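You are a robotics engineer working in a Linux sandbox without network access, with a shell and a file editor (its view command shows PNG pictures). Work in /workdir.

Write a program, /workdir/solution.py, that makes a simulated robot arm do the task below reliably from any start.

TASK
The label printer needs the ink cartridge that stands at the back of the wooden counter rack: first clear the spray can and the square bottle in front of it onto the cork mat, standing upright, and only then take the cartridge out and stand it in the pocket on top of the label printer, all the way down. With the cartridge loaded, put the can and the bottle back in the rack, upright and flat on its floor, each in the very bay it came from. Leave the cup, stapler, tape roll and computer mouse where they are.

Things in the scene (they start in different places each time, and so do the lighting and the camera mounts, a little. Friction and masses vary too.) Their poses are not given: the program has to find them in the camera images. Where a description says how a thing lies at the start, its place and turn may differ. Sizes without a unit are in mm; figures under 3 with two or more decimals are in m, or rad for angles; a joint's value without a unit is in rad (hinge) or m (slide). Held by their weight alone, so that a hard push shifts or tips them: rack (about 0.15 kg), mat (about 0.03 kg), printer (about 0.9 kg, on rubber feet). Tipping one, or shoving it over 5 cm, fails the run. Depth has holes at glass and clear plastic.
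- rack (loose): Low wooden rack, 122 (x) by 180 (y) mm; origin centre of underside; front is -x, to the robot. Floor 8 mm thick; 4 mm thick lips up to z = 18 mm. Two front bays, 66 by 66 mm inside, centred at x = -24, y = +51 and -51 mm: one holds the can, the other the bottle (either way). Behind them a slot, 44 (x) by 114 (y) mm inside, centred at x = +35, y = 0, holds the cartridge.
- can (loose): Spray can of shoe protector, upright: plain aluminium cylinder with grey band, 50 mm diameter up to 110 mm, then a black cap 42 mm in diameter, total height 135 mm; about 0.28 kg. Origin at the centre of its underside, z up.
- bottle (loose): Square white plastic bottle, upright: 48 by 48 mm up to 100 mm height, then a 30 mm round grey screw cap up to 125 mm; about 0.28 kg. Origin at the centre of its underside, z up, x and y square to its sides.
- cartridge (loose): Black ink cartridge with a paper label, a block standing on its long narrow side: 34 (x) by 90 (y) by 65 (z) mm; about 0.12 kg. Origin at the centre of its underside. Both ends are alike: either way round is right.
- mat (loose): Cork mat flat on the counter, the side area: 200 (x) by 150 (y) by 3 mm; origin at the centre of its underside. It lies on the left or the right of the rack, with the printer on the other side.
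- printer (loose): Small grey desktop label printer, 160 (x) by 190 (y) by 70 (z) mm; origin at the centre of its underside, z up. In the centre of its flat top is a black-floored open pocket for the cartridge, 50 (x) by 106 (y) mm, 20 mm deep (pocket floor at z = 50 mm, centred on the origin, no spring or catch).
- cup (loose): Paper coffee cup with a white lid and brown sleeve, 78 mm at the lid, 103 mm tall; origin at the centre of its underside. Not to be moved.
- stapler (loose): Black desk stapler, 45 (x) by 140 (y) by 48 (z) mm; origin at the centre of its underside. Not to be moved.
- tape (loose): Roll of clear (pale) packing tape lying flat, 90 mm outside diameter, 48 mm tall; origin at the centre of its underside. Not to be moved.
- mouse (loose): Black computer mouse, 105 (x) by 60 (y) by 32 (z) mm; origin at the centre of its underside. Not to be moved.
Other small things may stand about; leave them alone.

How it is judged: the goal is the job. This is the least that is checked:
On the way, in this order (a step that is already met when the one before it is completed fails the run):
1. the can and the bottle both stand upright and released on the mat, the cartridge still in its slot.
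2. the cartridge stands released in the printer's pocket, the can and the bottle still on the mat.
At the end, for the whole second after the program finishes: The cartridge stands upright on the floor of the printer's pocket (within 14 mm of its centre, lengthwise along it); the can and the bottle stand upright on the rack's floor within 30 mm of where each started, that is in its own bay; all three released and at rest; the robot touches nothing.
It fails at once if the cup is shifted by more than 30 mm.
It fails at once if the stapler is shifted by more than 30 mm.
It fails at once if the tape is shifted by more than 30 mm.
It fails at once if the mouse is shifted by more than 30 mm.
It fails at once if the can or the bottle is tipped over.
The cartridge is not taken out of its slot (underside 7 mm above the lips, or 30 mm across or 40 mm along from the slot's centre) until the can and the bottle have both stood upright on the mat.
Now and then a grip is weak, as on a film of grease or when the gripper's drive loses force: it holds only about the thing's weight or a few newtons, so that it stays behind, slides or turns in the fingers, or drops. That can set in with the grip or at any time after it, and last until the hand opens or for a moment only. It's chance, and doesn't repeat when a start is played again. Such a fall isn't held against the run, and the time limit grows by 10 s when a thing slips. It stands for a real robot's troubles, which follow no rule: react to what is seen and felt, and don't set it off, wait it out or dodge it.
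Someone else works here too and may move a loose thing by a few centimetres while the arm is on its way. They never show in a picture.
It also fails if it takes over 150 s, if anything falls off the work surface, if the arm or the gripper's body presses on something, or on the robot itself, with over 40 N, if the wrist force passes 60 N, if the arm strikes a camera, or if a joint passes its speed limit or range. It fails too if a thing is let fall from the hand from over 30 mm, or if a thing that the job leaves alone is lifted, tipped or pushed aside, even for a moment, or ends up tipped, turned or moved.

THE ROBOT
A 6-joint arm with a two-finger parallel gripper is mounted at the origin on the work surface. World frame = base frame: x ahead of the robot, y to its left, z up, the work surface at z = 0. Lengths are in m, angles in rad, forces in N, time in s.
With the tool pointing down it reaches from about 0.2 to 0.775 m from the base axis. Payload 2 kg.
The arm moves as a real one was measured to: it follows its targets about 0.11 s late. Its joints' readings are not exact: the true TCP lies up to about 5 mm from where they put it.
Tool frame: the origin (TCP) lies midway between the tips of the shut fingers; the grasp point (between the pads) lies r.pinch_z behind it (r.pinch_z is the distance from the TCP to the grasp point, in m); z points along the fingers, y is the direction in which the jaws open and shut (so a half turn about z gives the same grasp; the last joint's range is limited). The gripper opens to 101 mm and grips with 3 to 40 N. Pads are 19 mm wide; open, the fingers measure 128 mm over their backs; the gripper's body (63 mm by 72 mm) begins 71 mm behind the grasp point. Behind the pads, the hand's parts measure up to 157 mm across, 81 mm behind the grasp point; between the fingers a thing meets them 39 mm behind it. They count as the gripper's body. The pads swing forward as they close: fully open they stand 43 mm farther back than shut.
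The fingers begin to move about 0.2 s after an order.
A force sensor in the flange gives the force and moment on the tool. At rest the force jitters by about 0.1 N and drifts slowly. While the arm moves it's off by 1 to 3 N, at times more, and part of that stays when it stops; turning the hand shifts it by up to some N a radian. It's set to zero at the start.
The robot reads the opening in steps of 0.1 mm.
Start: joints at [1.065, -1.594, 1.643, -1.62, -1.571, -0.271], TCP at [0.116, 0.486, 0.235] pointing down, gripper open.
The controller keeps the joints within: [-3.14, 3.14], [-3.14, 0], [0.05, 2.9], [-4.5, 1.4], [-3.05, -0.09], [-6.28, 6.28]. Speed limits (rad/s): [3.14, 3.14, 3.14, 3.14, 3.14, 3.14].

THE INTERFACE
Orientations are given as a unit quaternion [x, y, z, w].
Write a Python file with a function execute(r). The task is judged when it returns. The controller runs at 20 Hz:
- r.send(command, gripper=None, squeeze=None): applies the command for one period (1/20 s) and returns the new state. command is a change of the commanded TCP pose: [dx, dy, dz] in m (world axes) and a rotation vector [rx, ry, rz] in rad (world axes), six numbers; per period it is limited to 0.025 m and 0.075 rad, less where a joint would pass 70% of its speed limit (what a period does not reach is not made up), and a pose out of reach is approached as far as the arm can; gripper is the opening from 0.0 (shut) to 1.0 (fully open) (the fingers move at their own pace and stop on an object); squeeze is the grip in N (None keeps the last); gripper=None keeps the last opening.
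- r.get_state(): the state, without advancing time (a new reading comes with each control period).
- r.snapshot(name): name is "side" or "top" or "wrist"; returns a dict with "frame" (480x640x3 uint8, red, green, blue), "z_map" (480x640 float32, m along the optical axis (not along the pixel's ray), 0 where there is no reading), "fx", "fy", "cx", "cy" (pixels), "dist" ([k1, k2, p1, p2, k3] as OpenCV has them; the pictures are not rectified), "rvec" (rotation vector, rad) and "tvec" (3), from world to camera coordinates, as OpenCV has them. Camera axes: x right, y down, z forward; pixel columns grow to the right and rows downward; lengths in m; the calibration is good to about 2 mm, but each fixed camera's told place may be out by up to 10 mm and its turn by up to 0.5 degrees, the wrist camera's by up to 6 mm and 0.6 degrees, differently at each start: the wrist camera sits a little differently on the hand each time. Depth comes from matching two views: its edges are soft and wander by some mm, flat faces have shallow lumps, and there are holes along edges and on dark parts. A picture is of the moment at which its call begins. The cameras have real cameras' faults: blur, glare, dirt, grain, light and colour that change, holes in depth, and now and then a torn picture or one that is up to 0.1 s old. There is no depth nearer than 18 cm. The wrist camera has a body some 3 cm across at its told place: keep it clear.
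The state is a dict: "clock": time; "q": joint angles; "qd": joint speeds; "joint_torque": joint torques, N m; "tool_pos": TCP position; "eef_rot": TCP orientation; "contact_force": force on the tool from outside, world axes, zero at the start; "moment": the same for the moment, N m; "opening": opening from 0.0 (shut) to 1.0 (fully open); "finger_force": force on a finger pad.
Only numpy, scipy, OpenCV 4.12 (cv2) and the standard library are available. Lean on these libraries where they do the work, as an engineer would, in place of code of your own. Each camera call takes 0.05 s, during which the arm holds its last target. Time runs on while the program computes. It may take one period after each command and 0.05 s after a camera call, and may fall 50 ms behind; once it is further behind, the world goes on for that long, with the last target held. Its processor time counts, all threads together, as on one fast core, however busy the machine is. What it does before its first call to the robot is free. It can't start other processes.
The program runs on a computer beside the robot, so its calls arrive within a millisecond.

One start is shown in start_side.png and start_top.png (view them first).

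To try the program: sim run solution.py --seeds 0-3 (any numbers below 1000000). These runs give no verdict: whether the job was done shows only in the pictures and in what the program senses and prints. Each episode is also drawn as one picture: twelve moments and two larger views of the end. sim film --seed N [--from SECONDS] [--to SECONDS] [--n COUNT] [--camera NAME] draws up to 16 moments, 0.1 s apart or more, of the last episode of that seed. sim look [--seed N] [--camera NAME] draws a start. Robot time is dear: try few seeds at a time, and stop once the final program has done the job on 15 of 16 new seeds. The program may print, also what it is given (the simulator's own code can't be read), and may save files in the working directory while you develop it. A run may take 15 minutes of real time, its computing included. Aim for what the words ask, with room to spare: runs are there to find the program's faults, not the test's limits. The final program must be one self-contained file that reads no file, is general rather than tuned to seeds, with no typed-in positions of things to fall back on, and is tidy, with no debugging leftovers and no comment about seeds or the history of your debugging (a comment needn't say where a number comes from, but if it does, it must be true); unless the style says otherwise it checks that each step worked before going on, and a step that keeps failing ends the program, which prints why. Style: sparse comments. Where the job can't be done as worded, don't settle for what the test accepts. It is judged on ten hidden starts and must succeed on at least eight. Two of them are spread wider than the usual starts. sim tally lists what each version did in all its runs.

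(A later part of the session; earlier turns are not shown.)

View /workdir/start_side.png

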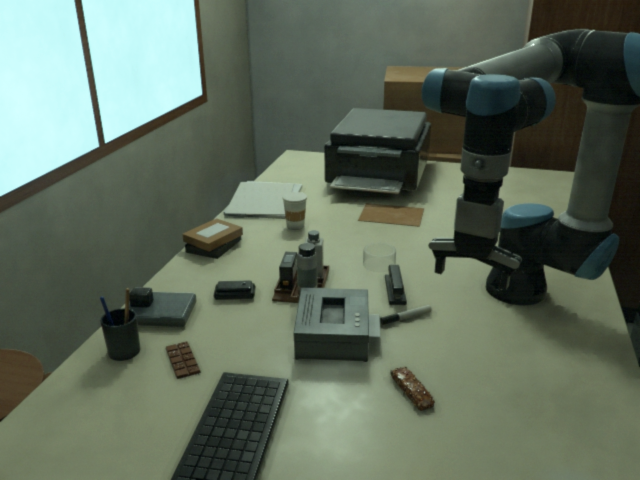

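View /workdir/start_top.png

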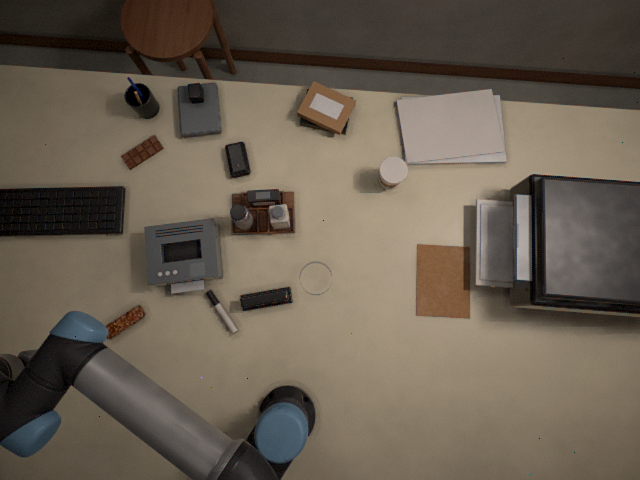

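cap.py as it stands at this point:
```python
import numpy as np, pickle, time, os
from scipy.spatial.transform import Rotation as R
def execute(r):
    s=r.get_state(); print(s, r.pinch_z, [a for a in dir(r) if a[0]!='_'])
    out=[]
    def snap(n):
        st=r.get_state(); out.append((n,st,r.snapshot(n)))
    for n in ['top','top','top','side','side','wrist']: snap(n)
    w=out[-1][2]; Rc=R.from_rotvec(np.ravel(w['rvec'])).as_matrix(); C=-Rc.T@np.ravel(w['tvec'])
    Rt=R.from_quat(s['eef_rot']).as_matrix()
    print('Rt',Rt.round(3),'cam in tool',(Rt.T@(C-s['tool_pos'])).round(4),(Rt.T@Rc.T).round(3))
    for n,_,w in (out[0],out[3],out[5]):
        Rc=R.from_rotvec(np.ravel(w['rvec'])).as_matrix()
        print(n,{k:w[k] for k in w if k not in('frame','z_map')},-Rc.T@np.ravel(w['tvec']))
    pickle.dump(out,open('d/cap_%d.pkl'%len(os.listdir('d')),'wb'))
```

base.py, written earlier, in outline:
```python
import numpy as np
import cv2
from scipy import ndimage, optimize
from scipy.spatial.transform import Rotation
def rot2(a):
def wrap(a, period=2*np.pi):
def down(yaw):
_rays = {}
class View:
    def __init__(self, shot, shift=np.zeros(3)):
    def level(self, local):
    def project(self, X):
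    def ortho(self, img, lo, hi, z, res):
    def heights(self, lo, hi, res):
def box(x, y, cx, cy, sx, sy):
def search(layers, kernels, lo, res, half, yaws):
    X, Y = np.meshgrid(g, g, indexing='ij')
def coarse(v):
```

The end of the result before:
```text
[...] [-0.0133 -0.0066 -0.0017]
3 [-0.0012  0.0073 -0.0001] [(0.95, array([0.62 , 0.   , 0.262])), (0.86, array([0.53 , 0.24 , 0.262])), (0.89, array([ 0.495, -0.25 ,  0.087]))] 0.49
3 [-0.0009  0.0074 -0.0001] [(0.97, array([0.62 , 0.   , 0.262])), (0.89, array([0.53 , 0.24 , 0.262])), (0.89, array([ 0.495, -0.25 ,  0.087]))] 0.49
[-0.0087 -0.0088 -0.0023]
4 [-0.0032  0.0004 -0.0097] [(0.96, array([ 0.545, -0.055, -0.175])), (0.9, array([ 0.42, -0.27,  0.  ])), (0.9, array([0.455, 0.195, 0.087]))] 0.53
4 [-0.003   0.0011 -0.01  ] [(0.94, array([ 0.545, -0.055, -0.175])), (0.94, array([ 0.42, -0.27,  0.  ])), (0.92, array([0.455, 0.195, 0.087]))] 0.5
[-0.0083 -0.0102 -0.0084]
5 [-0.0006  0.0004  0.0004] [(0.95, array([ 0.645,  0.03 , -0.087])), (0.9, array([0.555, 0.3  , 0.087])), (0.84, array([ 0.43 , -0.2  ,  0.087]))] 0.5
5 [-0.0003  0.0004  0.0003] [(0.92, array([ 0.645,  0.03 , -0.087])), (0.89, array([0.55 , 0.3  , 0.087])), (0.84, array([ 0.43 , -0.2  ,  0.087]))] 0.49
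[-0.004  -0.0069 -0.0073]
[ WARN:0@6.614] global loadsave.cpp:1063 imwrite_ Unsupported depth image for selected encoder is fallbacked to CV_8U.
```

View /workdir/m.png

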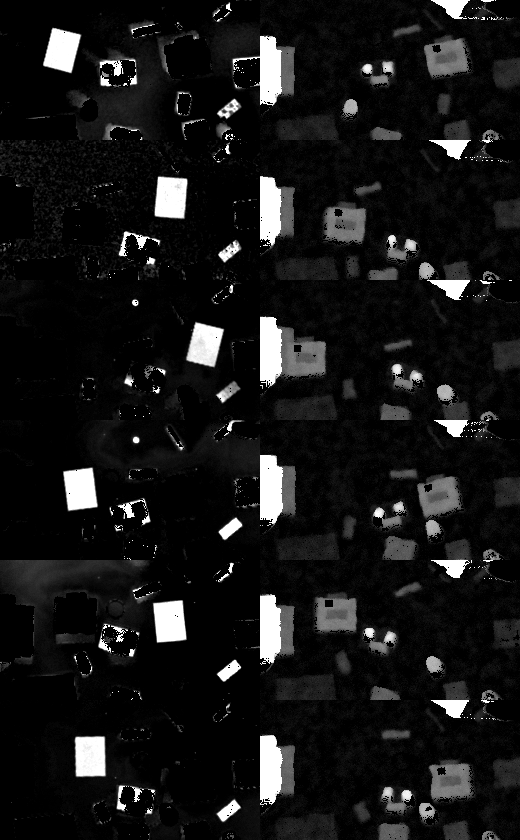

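```bash
cd /workdir; cat > arm.py <<'E'
class Arm:
    def __init__(s,r):
        s.r=r; s.st=r.get_state(); s.p=np.array(s.st['tool_pos']); s.R=Rotation.from_quat(s.st['eef_rot'])
        m=s.R.as_matrix(); s.yaw=np.arctan2(m[1,0],m[0,0]); s.log=[]
    def step(s,p=None,R=None,**k):
        p=s.p if p is None else p; R=s.R if R is None else R
        s.st=s.r.send(np.r_[p-s.p,(R*s.R.inv()).as_rotvec()],**k); s.p,s.R=p,R; s.log.append((s.st,p))
    def go(s,p,yaw,v=.35):
        p=np.array(p);p0,y0=s.p,s.yaw
        n=int(max(np.linalg.norm(p-p0)/v,abs(yaw-y0)/1.3,.3)*1.57*20)+1
        for i in range(1,n+1):
            u=.5-.5*np.cos(np.pi*i/n); s.step(p0+u*(p-p0),down(y0+u*(yaw-y0)))
        s.yaw=yaw
        for i in range(7): s.step()
E
cat base.py arm.py > cap.py; cat >> cap.py <<'E'
import pickle,os
def execute(r):
    a=Arm(r); out=[]
    def snap(tag):
        out.append((tag,r.get_state(),r.snapshot('wrist'))); st=out[-1][1]
        print(tag,round(st['clock'],1),(st['tool_pos']-a.p).round(4),st['contact_force'].round(2),st['q'].round(2),st['opening'])
    top=r.snapshot('top')
    rack,pr,mat=[c[1] for c in coarse(View(top))[:3]]
    for y in (90,0,-90):
        a.go([*rack[:2],.23],rack[2]+np.radians(y)); snap('rack'); 
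        if y==0:
            snap('rack')
            for sg in (1,-1):
                a.go([*(rack[:2]+rot2(rack[2])@[-.024,.051*sg]),.165],rack[2]); snap('item')
    a.go([*(rack[:2]+rot2(rack[2])@[.035,0]),.17],a.yaw); snap('cart')
    a.go([*pr[:2],.2],pr[2]-np.pi/2); snap('pr')
    a.go([*mat[:2],.2],mat[2]); snap('mat')
    for g in (.7,.5,.34,0):
        for i in range(20): a.step(gripper=g)
        snap('g')
    pickle.dump((out,top,rack,pr,mat,a.log),open('d/w_%d.pkl'%(rack[0]*1000),'wb'))
E
sim run cap.py --seeds 0,2,3 || sim run cap.py --seeds 0-2; ls d
```

```text
seed 0: ran (23.56 s, 0.56 s of it while the program computed)
  peaks (forces smoothed over 0.04 s; joint_speed as a share of its limit): {'wrist_N': 1.68, 'joint_speed': 0.43}
  printed:
    rack 4.0 [-0.  0.  0.] [-0.33  0.13 -0.78] [-0.09 -1.25  1.26 -1.58 -1.57 -1.4 ] 1.0
    rack 6.3 [-0.  0.  0.] [  6.74 -10.04  -0.78] [-0.09 -1.25  1.26 -1.58 -1.57  0.17] 1.0
    rack 6.3 [0. 0. 0.] [  6.62 -10.07  -0.93] [-0.09 -1.25  1.26 -1.58 -1.57  0.17] 1.0
    item 7.2 [-0.  0.  0.] [  6.26 -10.76  -0.35] [-0.01 -1.24  1.41 -1.74 -1.57  0.26] 1.0
    item 8.1 [ 0. -0.  0.] [  7.43 -10.19  -0.38] [-0.17 -1.33  1.53 -1.77 -1.57  0.09] 1.0
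    rack 10.4 [-0.  0.  0.] [ -3.64 -17.53  -0.45] [-0.09 -1.25  1.26 -1.58 -1.57  1.74] 1.0
    cart 11.3 [-0.  0. -0.] [ -5.   -17.79  -0.9 ] [-0.1  -1.16  1.29 -1.7  -1.57  1.73] 1.0
    pr 14.0 [-0. -0.  0.] [ -1.34 -16.87  -0.24] [-0.86 -1.13  1.16 -1.61 -1.57  0.71] 1.0
    mat 18.0 [-0.  0.  0.] [  6.4  -10.1   -0.06] [ 0.44 -1.34  1.45 -1.68 -1.57  0.7 ] 1.0
    g 19.1 [ 0. -0.  0.] [  6.52 -10.31  -0.15] [ 0.44 -1.34  1.45 -1.68 -1.57  0.7 ] 0.7
    g 20.1 [-0.  0.  0.] [  7.   -10.34  -0.22] [ 0.44 -1.34  1.45 -1.68 -1.57  0.7 ] 0.5
    g 21.2 [-0.  0.  0.] [  6.91 -10.34  -0.4 ] [ 0.44 -1.34  1.45 -1.68 -1.57  0.7 ] 0.3404761904761905
    g 22.2 [-0. -0.  0.] [  7.18 -10.22  -0.41] [ 0.44 -1.34  1.45 -1.68 -1.57  0.7 ] -0.0
seed 2: ran (21.37 s, 0.57 s of it while the program computed)
  peaks (forces smoothed over 0.04 s; joint_speed as a share of its limit): {'wrist_N': 1.69, 'joint_speed': 0.43}
  printed:
    rack 4.2 [0. 0. 0.] [ 0.3  -0.29  0.2 ] [-0.13 -1.13  1.09 -1.53 -1.57 -1.44] 1.0
    rack 6.5 [ 0. -0.  0.] [-2.77 -1.84 -0.36] [-0.13 -1.13  1.09 -1.53 -1.57  0.13] 1.0
    rack 6.6 [ 0. -0.  0.] [-2.61 -1.68 -0.41] [-0.13 -1.13  1.09 -1.53 -1.57  0.13] 1.0
    item 7.5 [0. 0. 0.] [-3.63 -1.16  0.2 ] [-0.05 -1.13  1.26 -1.7  -1.57  0.21] 1.0
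    item 8.4 [ 0. -0.  0.] [-3.28 -0.9  -0.27] [-0.21 -1.22  1.38 -1.73 -1.57  0.06] 1.0
    rack 10.7 [ 0. -0.  0.] [-3.99  1.19 -0.76] [-0.13 -1.13  1.09 -1.53 -1.57  1.7 ] 1.0
    cart 11.6 [-0.  0. -0.] [-4.61  0.94  0.03] [-0.14 -1.04  1.1  -1.64 -1.57  1.7 ] 1.0
    pr 13.4 [ 0. -0.  0.] [-4.52  1.04  0.2 ] [-0.6  -1.31  1.42 -1.67 -1.57  0.97] 1.0
    mat 15.8 [-0.  0.  0.] [-2.78 -1.47 -0.03] [ 0.16 -1.63  1.77 -1.71 -1.57  0.25] 1.0
    g 16.9 [ 0. -0.  0.] [-2.8  -1.87  0.11] [ 0.16 -1.63  1.77 -1.71 -1.57  0.25] 0.7
    g 17.9 [0. 0. 0.] [-2.97 -1.87 -0.01] [ 0.16 -1.63  1.77 -1.71 -1.57  0.25] 0.5
    g 19.0 [-0.  0. -0.] [-2.8  -1.25 -0.01] [ 0.16 -1.63  1.77 -1.71 -1.57  0.25] 0.3404761904761905
    g 20.0 [ 0.  0. -0.] [-3.05 -1.25 -0.18] [ 0.16 -1.63  1.77 -1.71 -1.57  0.25] -0.0
seed 3: ran (22.15 s, 0.55 s of it while the program computed)
  peaks (forces smoothed over 0.04 s; joint_speed as a share of its limit): {'wrist_N': 1.68, 'joint_speed': 0.46}; upsets: ['mat was moved 25 mm at 7.9 s']
  printed:
    rack 4.0 [ 0. -0. -0.] [-1.29  0.9  -1.01] [-0.38 -1.55  1.61 -1.63 -1.57 -2.12] 1.0
    rack 6.3 [ 0. -0.  0.] [ 0.16 -1.38 -0.57] [-0.38 -1.55  1.61 -1.63 -1.57 -0.55] 1.0
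    rack 6.3 [ 0.  0. -0.] [ 0.21 -0.95 -0.89] [-0.38 -1.55  1.61 -1.63 -1.57 -0.55] 1.0
    item 7.2 [0. 0. 0.] [ 0.8  -3.32 -0.57] [-0.31 -1.61  1.84 -1.8  -1.57 -0.48] 1.0
    item 8.2 [ 0. -0. -0.] [ 0.22 -2.05 -0.85] [-0.49 -1.54  1.77 -1.8  -1.57 -0.66] 1.0
    rack 10.4 [ 0. -0.  0.] [-2.11 -4.27 -1.38] [-0.38 -1.55  1.61 -1.63 -1.57  1.02] 1.0
    cart 11.3 [ 0. -0. -0.] [-2.22 -3.39 -1.03] [-0.34 -1.45  1.66 -1.78 -1.57  1.05] 1.0
    pr 13.3 [ 0. -0.  0.] [-1.89 -3.85 -0.79] [ 0.31 -1.53  1.67 -1.71 -1.57  1.7 ] 1.0
    mat 16.6 [ 0. -0. -0.] [-0.5  -2.68 -1.06] [-0.97 -1.52  1.66 -1.71 -1.57 -0.71] 1.0
    g 17.6 [ 0. -0.  0.] [-0.2  -2.6  -0.68] [-0.97 -1.52  1.66 -1.71 -1.57 -0.71] 0.7
    g 18.7 [ 0.  0. -0.] [-0.3  -2.56 -0.53] [-0.97 -1.52  1.66 -1.71 -1.57 -0.71] 0.5
    g 19.8 [ 0. -0. -0.] [-0.27 -2.53 -0.39] [-0.97 -1.52  1.66 -1.71 -1.57 -0.71] 0.3404761904761905
    g 20.8 [ 0. -0.  0.] [-0.45 -2.44 -0.22] [-0.97 -1.52  1.66 -1.71 -1.57 -0.71] -0.0
seed 0 drawn, picture: /workdir/pics/film_9_0.png
seed 2 drawn, picture: /workdir/pics/film_9_2.png
seed 3 drawn, picture: /workdir/pics/film_9_3.png
3 run
cap_0.pkl
cap_1.pkl
cap_2.pkl
cap_3.pkl
cap_4.pkl
cap_5.pkl
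w_515.pkl
w_635.pkl
w_685.pkl
```

```bash
cd /workdir; cat > v2.py <<'E'
from base import *
import pickle,sys
def hv(v,lo=-.01,hi=.15):
    h=cv2.applyColorMap(np.clip((v.P[...,2]-lo)/(hi-lo)*255,0,255).astype('u1'),cv2.COLORMAP_TURBO); h[~v.ok]=0
    return h
E
python3 -c "
from v2 import *
for f,name,idx in (('515','m.png',(0,1,3,4,5,6)),('635','m2.png',(1,4,6,7,8,10))):
    out=pickle.load(open(f'd/w_{f}.pkl','rb'))[0]
    ims=[]
    for t,st,w in out: print(t,View(w).fit.round(4))
    for i in idx:
        v=View(out[i][2]); ims.append(np.vstack([v.rgb[...,::-1],hv(v)]))
    cv2.imwrite(name,np.vstack([np.hstack(ims[:3]),np.hstack(ims[3:])]))
log=pickle.load(open(f'd/w_{f}.pkl','rb'))[-1]
print([round(l[0]['opening'],2) for l in log[-80:]])
print([round(l[0]['contact_force'][2],1) for l in log[:250]])
"
```

View /workdir/m.png

View /workdir/m2.png

```text
rack [-0.012  -0.0027  0.0004]
rack [-0.0125  0.0066 -0.0005]
rack [-0.0124  0.0065 -0.0005]
item [-0.0135  0.0057 -0.0007]
item [-0.0125  0.0073 -0.0007]
rack [-0.0017  0.0073 -0.0003]
cart [-0.0019  0.0075 -0.0006]
pr [-0.0022  0.0023  0.0001]
mat [-0.0044  0.0124  0.    ]
g [-0.0048  0.013  -0.    ]
g [-0.0048  0.0132 -0.0001]
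g [-0.0047  0.0128 -0.    ]
g [-0.0047  0.0129 -0.0001]
rack [-0.0173  0.0014 -0.0014]
rack [-0.0072  0.0117 -0.0021]
rack [-0.0073  0.0118 -0.0021]
item [-0.0077  0.0111 -0.0021]
item [-0.0074  0.0122 -0.002 ]
rack [ 0.003   0.0031 -0.0014]
cart [ 0.0025  0.0033 -0.0014]
pr [ 0.0059  0.0083 -0.002 ]
mat [-0.006   0.0082 -0.0013]
g [-0.0064  0.0085 -0.0013]
g [-0.0059  0.0085 -0.0013]
g [-0.0061  0.0086 -0.0013]
g [-0.0059  0.0082 -0.0013]
[1.0, 1.0, 1.0, 1.0, 0.97, 0.94, 0.89, 0.84, 0.78, 0.71, 0.7, 0.7, 0.7, 0.7, 0.7, 0.7, 0.7, 0.7, 0.7, 0.7, 0.7, 0.7, 0.7, 0.7, 0.65, 0.59, 0.52, 0.5, 0.5, 0.5, 0.5, 0.5, 0.5, 0.5, 0.5, 0.5, 0.5, 0.5, 0.5, 0.5, 0.5, 0.5, 0.5, 0.5, 0.45, 0.39, 0.34, 0.34, 0.34, 0.34, 0.34, 0.34, 0.34, 0.34, 0.34, 0.34, 0.34, 0.34, 0.34, 0.34, 0.34, 0.34, 0.34, 0.34, 0.29, 0.23, 0.16, 0.1, 0.04, 0.0, 0.0, -0.0, -0.0, -0.0, -0.0, -0.0, -0.0, -0.0, -0.0, -0.0]
[np.float64(0.0), np.float64(-0.1), np.float64(-0.2), np.float64(-0.1), np.float64(0.0), np.float64(-1.0), np.float64(-0.6), np.float64(-0.8), np.float64(-0.3), np.float64(-1.2), np.float64(0.1), np.float64(-0.7), np.float64(0.2), np.float64(-0.9), np.float64(-1.3), np.float64(-0.9), np.float64(-1.1), np.float64(-0.8), np.float64(-0.1), np.float64(0.2), np.float64(0.0), np.float64(-0.6), np.float64(-1.8), np.float64(-1.2), np.float64(-0.6), np.float64(-0.4), np.float64(-0.6), np.float64(-0.0), np.float64(-0.4), np.float64(-0.4), np.float64(-1.2), np.float64(-0.2), np.float64(0.7), np.float64(1.3), np.float64(-1.1), np.float64(-0.8), np.float64(-1.2), np.float64(-1.2), np.float64(0.4), np.float64(-0.7), np.float64(-0.4), np.float64(-1.8), np.float64(-1.9), np.float64(-1.2), np.float64(0.0), np.float64(-0.7), np.float64(0.3), np.float64(-0.3), np.float64(0.4), np.float64(-0.8), np.float64(-1.2), np.float64(-0.6), np.float64(-0.2), np.float64(-1.2), np.float64(-0.8), np.float64(-0.3), np.float64(0.5), np.float64(-1.1), np.float64(-0.9), np.float64(-2.1), np.float64(-1.3), np.float64(-1.0), np.float64(-1.0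), np.float64(-1.3), np.float64(-0.7), np.float64(-1.0), np.float64(-0.8), np.float64(-0.7), np.float64(-0.7), np.float64(-0.7), np.float64(-0.7), np.float64(-0.3), np.float64(-1.7), np.float64(-1.7), np.float64(-0.9), np.float64(-0.4), np.float64(-0.5), np.float64(-1.3), np.float64(-0.3), np.float64(-0.8), np.float64(0.7), np.float64(-0.9), np.float64(-0.5), np.float64(-0.9), np.float64(-0.4), np.float64(-0.4), np.float64(-0.6), np.float64(-1.0), np.float64(-1.3), np.float64(-1.6), np.float64(-0.8), np.float64(0.2), np.float64(-1.9), np.float64(0.5), np.float64(-1.0), np.float64(-0.2), np.float64(-0.5), np.float64(0.4), np.float64(0.0), np.float64(-0.1), np.float64(-0.0), np.float64(-0.3), np.float64(-0.6), np.float64(-0.4), np.float64(-0.2), np.float64(-0.5), np.float64(-0.3), np.float64(-0.5), np.float64(-0.5), np.float64(-0.7), np.float64(-0.8), np.float64(-0.8), np.float64(-0.5), np.float64(0.2), np.float64(0.8), np.float64(0.5), np.float64(0.3), np.float64(0.4), np.float64(1.1), np.float64(-0.3), np.float64(-1.3), np.float64(-0.0), np.float64(-0.0), np.float64(-0.5), np.float64(-0.6), np.float64(-0.6), np.float64(-0.5), np.float64(-0.2), np.float64(-0.4), np.float64(-0.5), np.float64(-0.2), np.float64(-0.2), np.float64(-0.2), np.float64(-0.8), np.float64(-0.4), np.float64(-1.2), np.float64(-0.5), np.float64(-0.9), np.float64(0.6), np.float64(-0.7), np.float64(0.8), np.float64(0.1), np.float64(-0.5), np.float64(-0.2), np.float64(-0.4), np.float64(-0.4), np.float64(0.0), np.float64(-0.1), np.float64(0.2), np.float64(-0.1), np.float64(-0.2), np.float64(-0.3), np.float64(-0.8), np.float64(-0.3), np.float64(-1.8), np.float64(-1.5), np.float64(0.3), np.float64(-0.9), np.float64(-1.4), np.float64(-1.5), np.float64(-0.1), np.float64(-0.7), np.float64(0.3), np.float64(-0.1), np.float64(-0.9), np.float64(-0.2), np.float64(-1.7), np.float64(0.3), np.float64(-1.3), np.float64(-0.8), np.float64(0.9), np.float64(0.3), np.float64(-1.0), np.float64(-0.9), np.float64(0.8), np.float64(0.1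), np.float64(-1.3), np.float64(-0.4), np.float64(-0.1), np.float64(-0.3), np.float64(-0.2), np.float64(-0.9), np.float64(-1.7), np.float64(-0.3), np.float64(0.2), np.float64(-0.3), np.float64(-0.6), np.float64(-0.6), np.float64(-0.7), np.float64(-0.4), np.float64(-0.5), np.float64(-0.1), np.float64(0.6), np.float64(1.0), np.float64(1.4), np.float64(2.2), np.float64(1.9), np.float64(0.4), np.float64(-0.8), np.float64(-1.3), np.float64(-1.8), np.float64(-1.5), np.float64(-0.5), np.float64(-0.9), np.float64(-0.7), np.float64(-0.8), np.float64(-0.7), np.float64(-0.9), np.float64(-0.9), np.float64(-1.0), np.float64(-1.4), np.float64(-0.1), np.float64(-0.0), np.float64(0.3), np.float64(-0.2), np.float64(0.6), np.float64(-0.3), np.float64(-0.1), np.float64(0.4), np.float64(-1.4), np.float64(-1.6), np.float64(-1.5), np.float64(0.1), np.float64(-1.5), np.float64(0.3), np.float64(-0.8), np.float64(-0.3), np.float64(-1.4), np.float64(-1.4), np.float64(0.8), np.float64(-1.3), np.float64(-0.7), np.float64(-0.2), np.float64(0.0), np.float64(0.4), np.float64(0.1), np.float64(-0.1), np.float64(-0.9), np.float64(-0.9), np.float64(1.0), np.float64(-0.2), np.float64(0.6), np.float64(-0.4), np.float64(0.5), np.float64(-0.4), np.float64(-0.5), np.float64(-0.9), np.float64(-0.4), np.float64(-0.3), np.float64(0.7)]
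```

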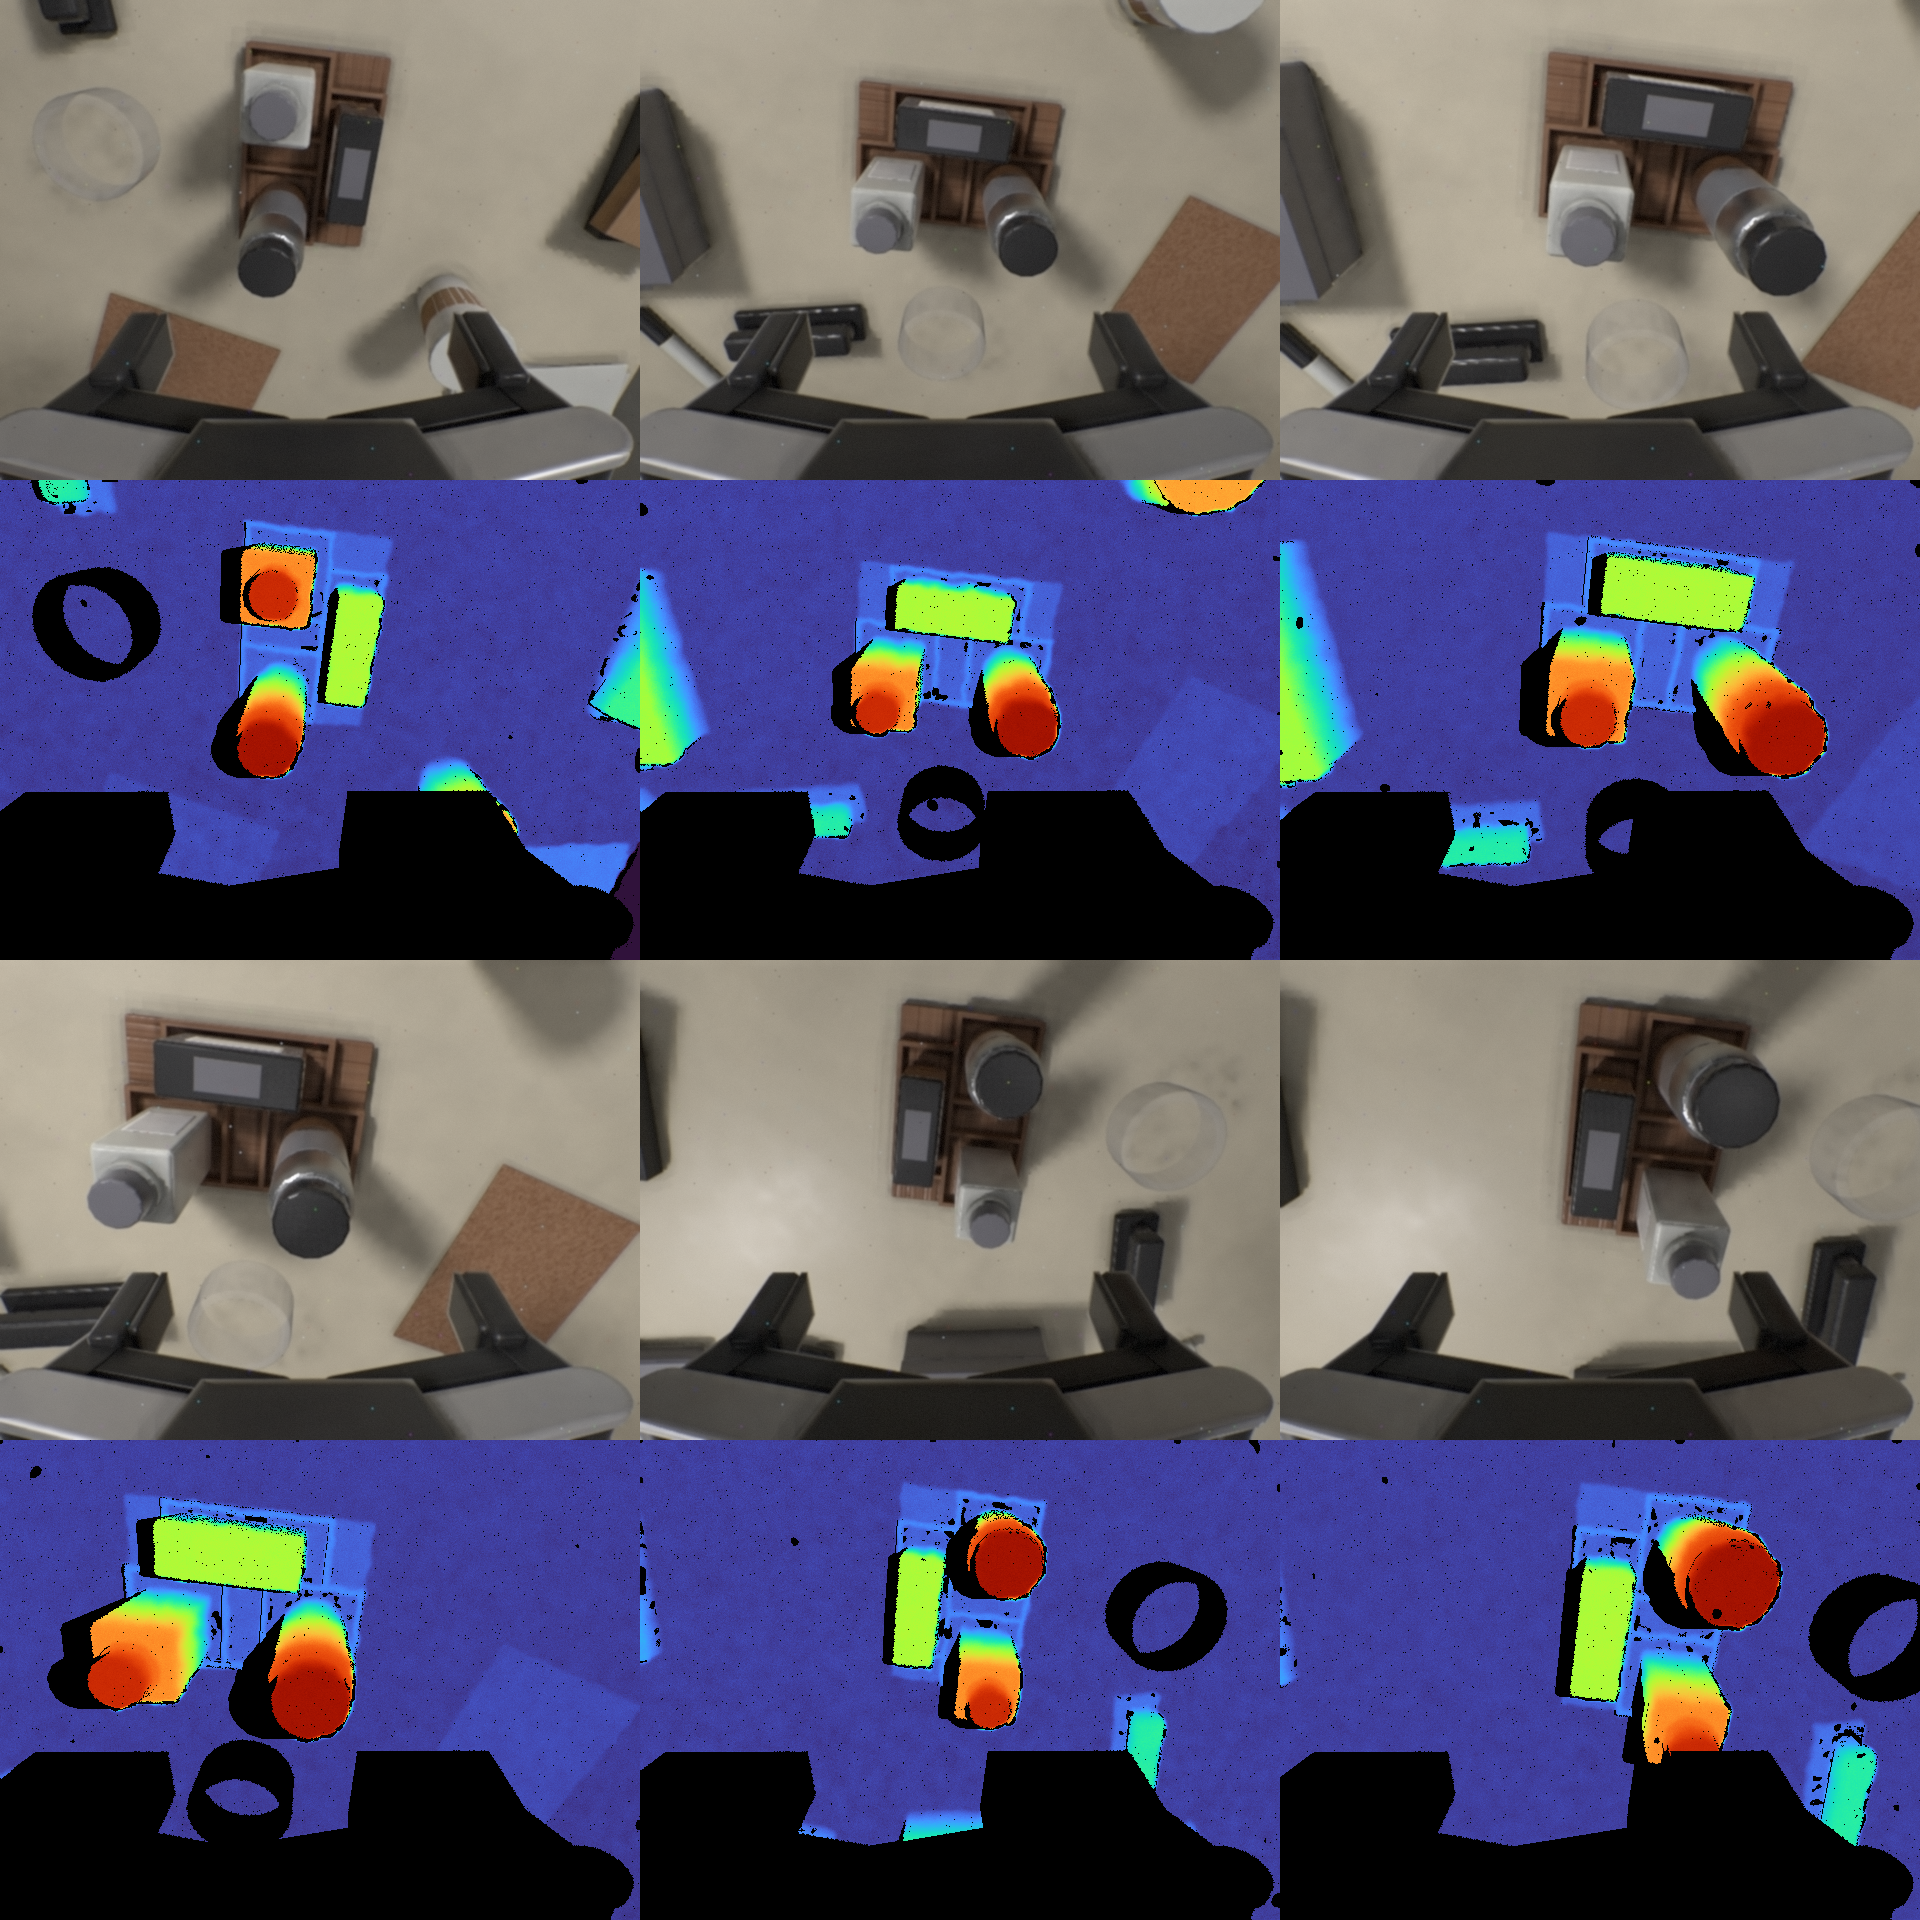

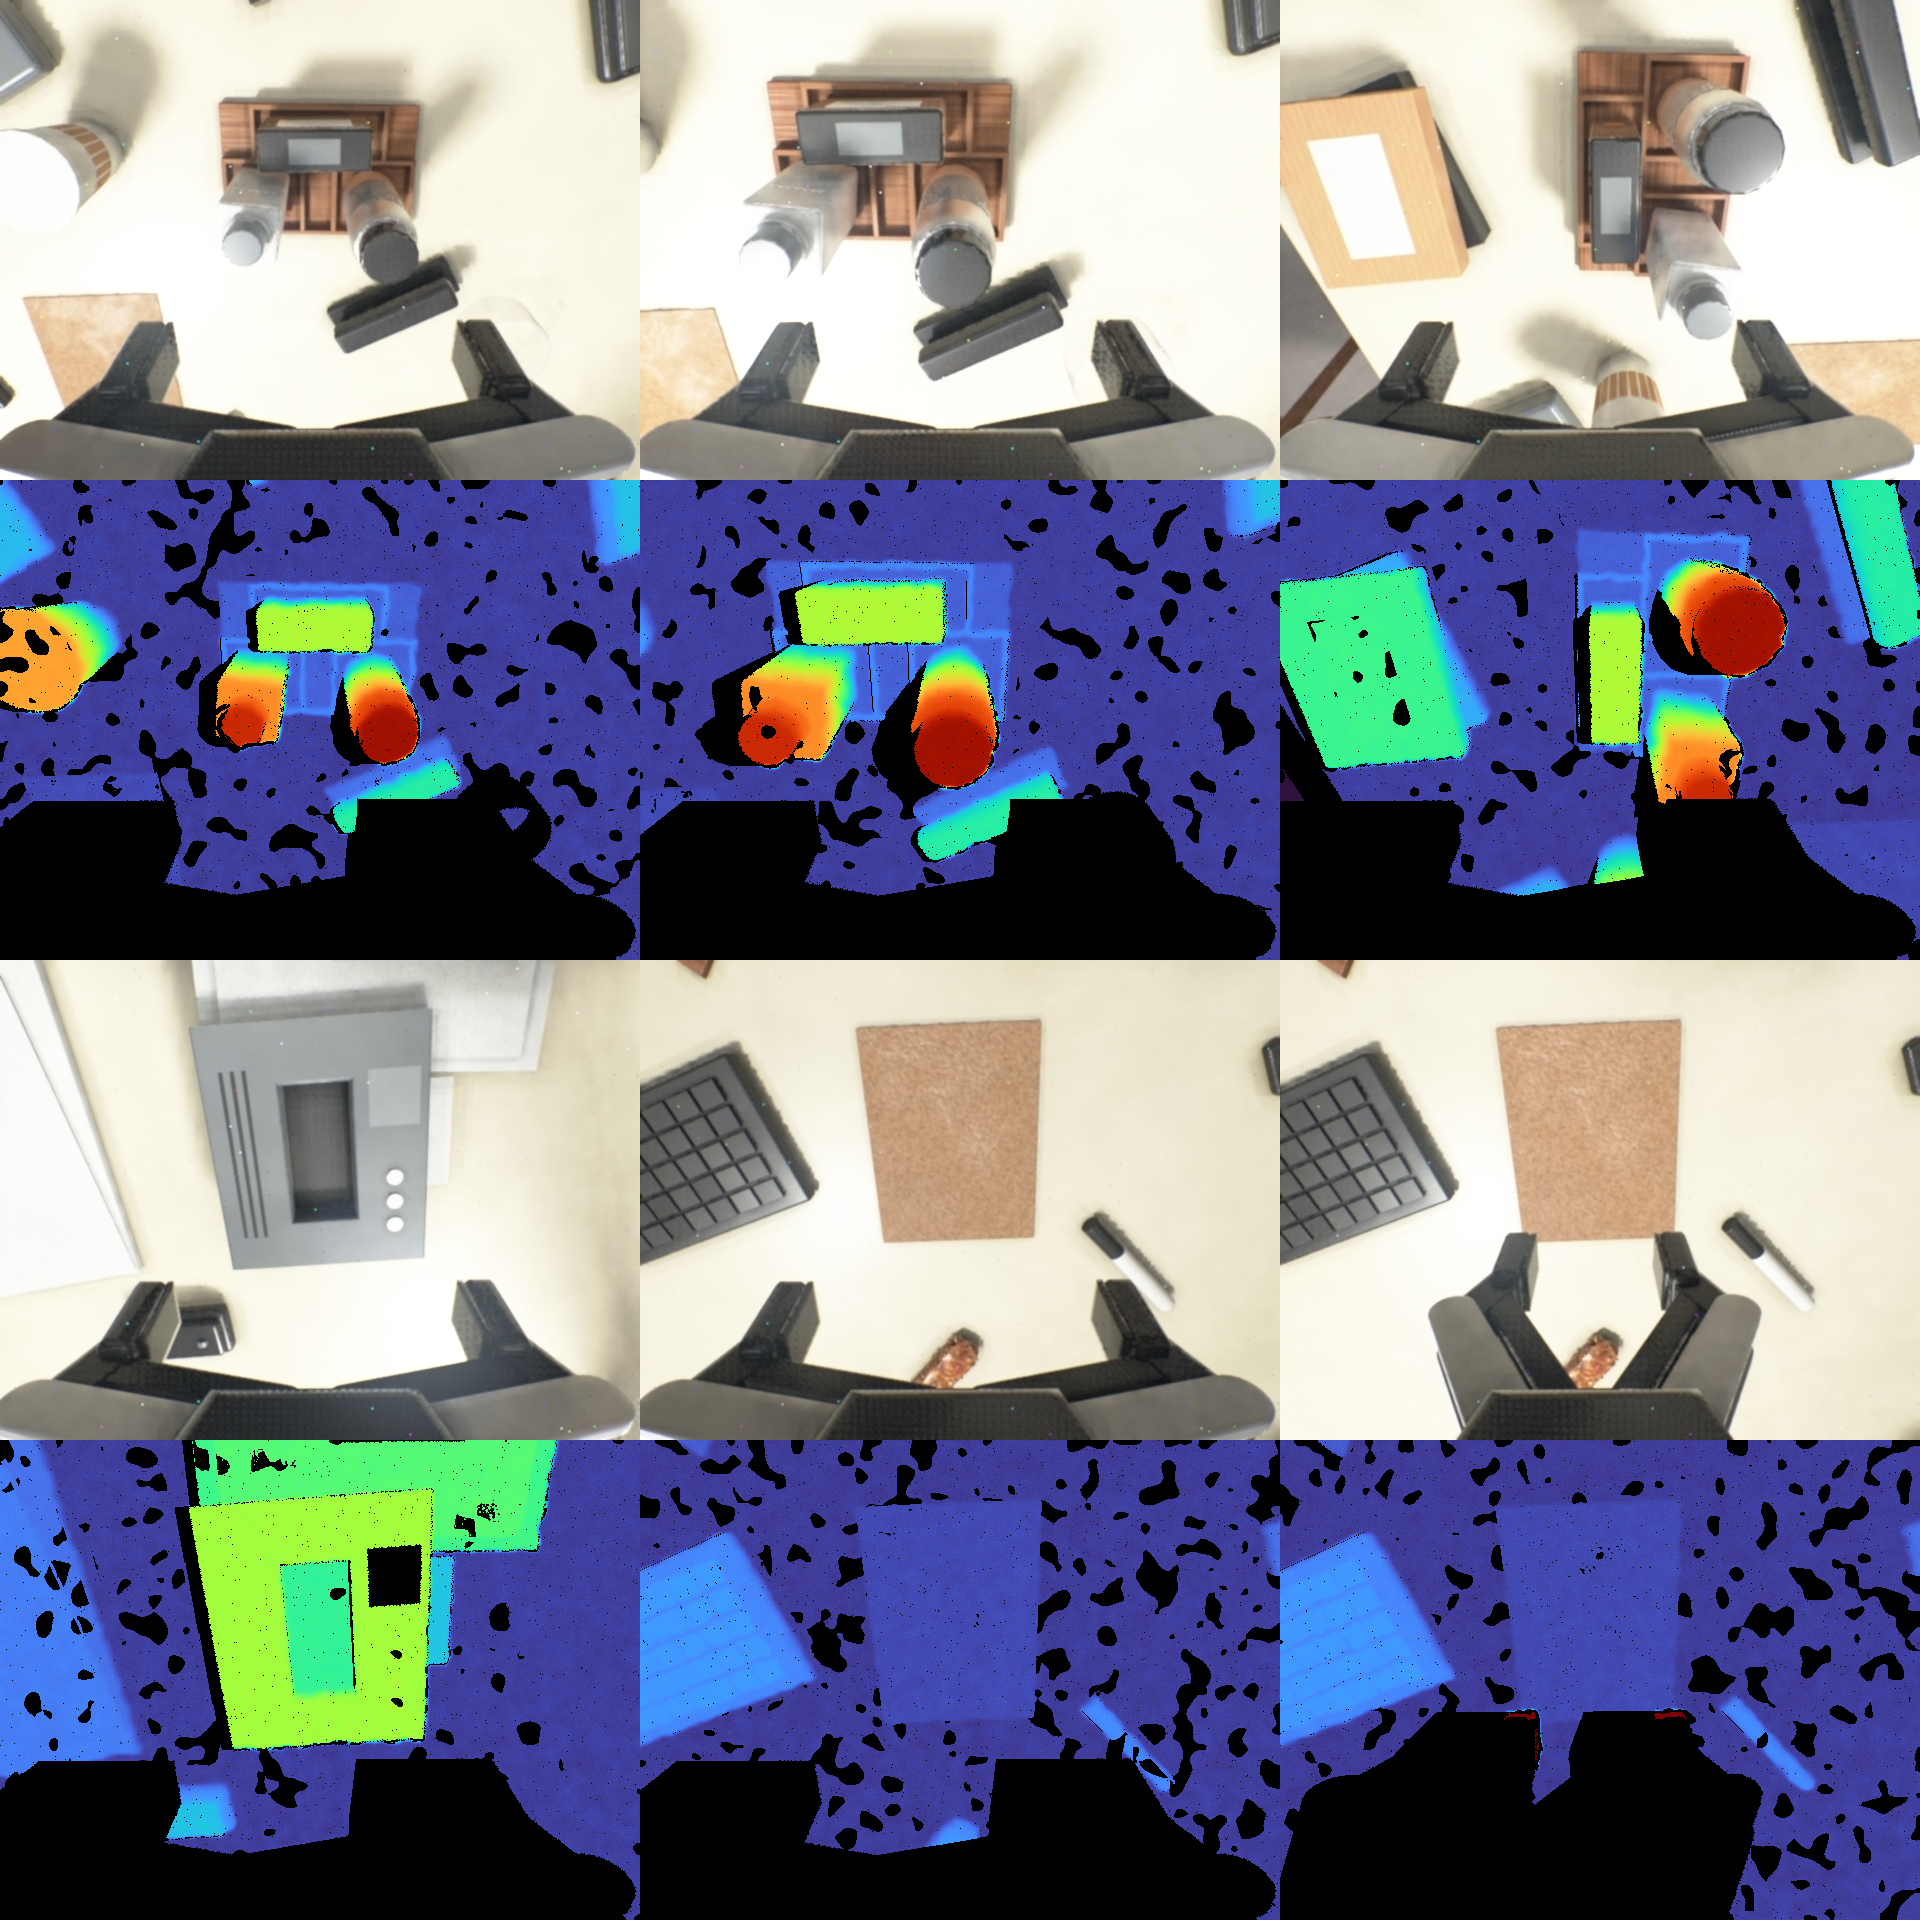

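```bash
cd /workdir; df -h . | tail -1; cat > t1.py <<'E'
from v2 import *
import time
def sdf(parts,p):
    d=np.full(len(p),np.inf)
    for cx,cy,sx,sy,z0,z1 in parts:
        x,y=p[:,0]-cx,p[:,1]-cy
        q=[np.abs(x)-sx/2,np.abs(y)-sy/2] if sy else [np.hypot(x,y)-sx/2]
        q=np.array(q+[np.abs(p[:,2]-(z0+z1)/2)-(z1-z0)/2])
        d=np.minimum(d,np.linalg.norm(np.maximum(q,0),axis=0)+np.minimum(q.max(0),0))
    return d
mm=lambda *a:np.array(a)/1000
CAN=mm((0,0,50,0,0,110),(0,0,42,0,0,135)); BOT=mm((0,0,48,48,0,100),(0,0,30,0,0,125)); CART=mm((0,0,34,90,0,65))
RACK=mm((0,0,122,180,-20,8),(-59,0,4,176,0,18),(11,0,4,176,0,18),(59,0,4,122,0,18),*[p for s in(1,-1) for p in((-24,s*86,74,4,0,18),(-24,s*16,74,4,0,18),(35,s*59,52,4,0,18))])
def fit(parts,P,pose,table=False):
    def res(u):
        q=np.c_[(P[:,:2]-u[:2])@rot2(u[3]),P[:,2]-u[2]]
        d=sdf(parts,q)
        if table: d=np.minimum(d,q[:,2])
        return d
    for s in (.004,.0015):
        pose=optimize.least_squares(res,pose,loss='cauchy',f_scale=s,x_scale=[1,1,1,20],max_nfev=15,xtol=1e-4,ftol=1e-4).x
    return pose,np.mean(abs(res(pose))<.002)
ims=[]
for f in ('515','635','685'):
    out,top,rack,pr,mat,_=pickle.load(open(f'd/w_{f}.pkl','rb'))
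    for t,st,w in out[:7]:
        v=View(w); P=v.P[::3,::3][v.ok[::3,::3]]
        L=(P[:,:2]-rack[:2])@rot2(rack[2]); t0=time.process_time()
        m=box(*L.T,0,0,.16,.22)&(P[:,2]<.022)
        u,q=fit(RACK,P[m],np.r_[rack[:2],0,rack[2]],True); s=f'{t:5} rack {(u*[1e3,1e3,1e3,57.3]).round(1)} {q:.2f} {time.process_time()-t0:.2f}'
        L=(P[:,:2]-u[:2])@rot2(u[3])
        for M,c,sz in((BOT,(-.024,.051),(.066,.066)),(CAN,(-.024,-.051),(.066,.066)),(CART,(.035,0),(.046,.11))):
            m=box(*L.T,*c,*sz)&(P[:,2]>.025)
            a,q=fit(M,P[m],np.r_[u[:2]+rot2(u[3])@c,.008,u[3]]); s+=f' | {(a*[1e3,1e3,1e3,57.3]).round(1)} {q:.2f}'
        print(s)
        if f=='515' and t=='item' or t=='cart':
            P=v.P[v.ok];L=(P[:,:2]-u[:2])@rot2(u[3]); H=np.zeros((160,220));ij=np.rint(L*1e3+[80,110]).astype(int);m=((ij>=0)&(ij<H.shape)).all(1);np.maximum.at(H,tuple(ij[m].T),P[m,2])
            ims.append(cv2.resize(cv2.applyColorMap(np.clip(H/.025*255,0,255).astype('u1'),cv2.COLORMAP_TURBO),None,fx=3,fy=3,interpolation=0))
    print()
cv2.imwrite('m.png',np.vstack([np.hstack(ims[:2]),np.hstack(ims[2:4])]))
E
python3 -c "
import numpy as np; np.set_printoptions(suppress=True); exec(open('t1.py').read())"
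```

View /workdir/m.png

```text
/dev/vda        252G  1.9G   80G   3% /
rack  rack [512.7 -59.    0.1   3.2] 0.93 0.04 | [483.6 -10.5   7.7   3.5] 0.94 | [  493.   -113.2     7.1 -5956.4] 0.96 | [548.  -53.4   7.9   2.8] 0.97
rack  rack [513.8 -61.1   0.    3.7] 0.92 0.04 | [484.9 -12.3   7.5   3.4] 0.96 | [ 494.5 -115.4    7.3   57.9] 0.95 | [549.1 -56.4   7.7   2.3] 0.95
rack  rack [513.7 -61.4   0.1   3.5] 0.91 0.05 | [485.  -12.    7.5   3.3] 0.96 | [  494.5  -115.3     7.4 -3566.2] 0.95 | [548.8 -57.2   7.8   2.5] 0.97
item  rack [514.1 -60.7  -0.    3.3] 0.94 0.04 | [485.1 -12.    7.4   4.1] 0.98 | [   495.2   -115.3      7.1 -34831.9] 0.96 | [549.1 -56.3   7.8   2.7] 0.97
item  rack [512.6 -61.5   0.1   3.6] 0.93 0.05 | [484.  -12.3   7.6   3. ] 0.98 | [ 493.9 -115.3    7.2  -26.5] 0.96 | [547.9 -54.1   7.9   2.9] 0.97
rack  rack [511.1 -62.6   0.1   3.7] 0.92 0.04 | [482.2 -13.6   7.7   3.8] 0.94 | [  492.5  -117.2     7.4 -8214.8] 0.97 | [547.8 -56.5   7.6   2.7] 0.97
cart  rack [511.2 -63.2   0.1   3.9] 0.94 0.05 | [482.5 -14.1   7.4   3.2] 0.97 | [ 491.9 -117.7    7.4 5843.4] 0.96 | [545.8 -57.5   7.9   3.4] 0.96

rack  rack [628.4  72.6   0.2 -16.5] 0.90 0.04 | [621.4 129.9   7.8 -22. ] 0.95 | [  592.1    32.4     7.8 13704.8] 0.95 | [662.4  66.    8.  -14.6] 0.93
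rack  rack [622.2  73.1   0.  -16. ] 0.92 0.05 | [616.1 131.    7.8 -22.1] 0.98 | [ 586.6   33.2    8.  -161.1] 0.95 | [655.4  66.4   8.1 -14.9] 0.97
rack  rack [622.3  73.2   0.1 -15.9] 0.93 0.04 | [616.7 131.3   7.8 -22.8] 0.96 | [  586.5    33.2     7.9 -5488.9] 0.94 | [655.5  66.4   8.  -14.5] 0.96
item  rack [623.   73.1   0.1 -15.8] 0.94 0.06 | [616.7 130.6   7.7 -22.2] 0.96 | [587.   33.5   7.7 -21.1] 0.96 | [655.9  67.1   8.1 -14.5] 0.97
item  rack [621.5  73.3   0.1 -15.6] 0.95 0.05 | [615.6 131.    7.8 -21.3] 0.97 | [  586.     33.8     7.8 -9476.2] 0.96 | [654.9  69.2   8.  -14.7] 0.98
rack  rack [623.6  78.1   0.  -15.2] 0.93 0.04 | [616.9 135.5   7.8 -23. ] 0.97 | [  588.     38.1     7.8 72943.6] 0.95 | [657.   72.5   7.9 -15.3] 0.97
cart  rack [623.   77.7   0.  -15.6] 0.94 0.05 | [616.7 135.    7.5 -23.1] 0.97 | [ 587.4   37.4    7.7 4396.9] 0.95 | [656.3  72.2   7.9 -13.7] 0.98

rack  rack [681.3  40.1  -0.2 -13.7] 0.92 0.04 | [671.   96.1   8.1 -18.6] 0.95 | [ 644.5   -3.1    8.4 5099.5] 0.96 | [715.5  30.2   8.2 -12. ] 0.97
rack  rack [677.2  45.5   0.1 -13.4] 0.91 0.03 | [667.7 102.2   8.3 -19.2] 0.97 | [641.    3.2   8.3  33.2] 0.96 | [712.5  37.8   8.3 -12. ] 0.97
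rack  rack [677.4  45.4   0.2 -13.9] 0.90 0.04 | [667.6 102.5   8.3 -18.8] 0.97 | [  641.2     3.1     8.3 13402.6] 0.96 | [712.7  37.8   8.5 -12.2] 0.98
item  rack [677.9  46.    0.2 -13.7] 0.93 0.04 | [667.6 102.4   8.3 -18.6] 0.97 | [  641.3     3.      8.4 -7465.1] 0.97 | [712.2  35.2   8.5 -12. ] 0.97
item  rack [676.6  46.5   0.1 -13.3] 0.94 0.06 | [666.4 102.8   8.2 -18.4] 0.97 | [ 640.4    3.5    8.4 3810.5] 0.96 | [711.2  37.2   8.3 -12.1] 0.97
rack  rack [682.8  48.9   0.  -13.6] 0.91 0.03 | [672.1 106.    8.2 -21.4] 0.95 | [   646.8      6.3      8.4 -53706.4] 0.95 | [718.4  39.9   8.3 -12.5] 0.97
cart  rack [682.3  48.6   0.1 -13.7] 0.94 0.04 | [672.2 105.8   8.1 -19.4] 0.95 | [  645.8     6.2     8.4 -9447.1] 0.96 | [717.6  39.2   8.3 -12.8] 0.98
```

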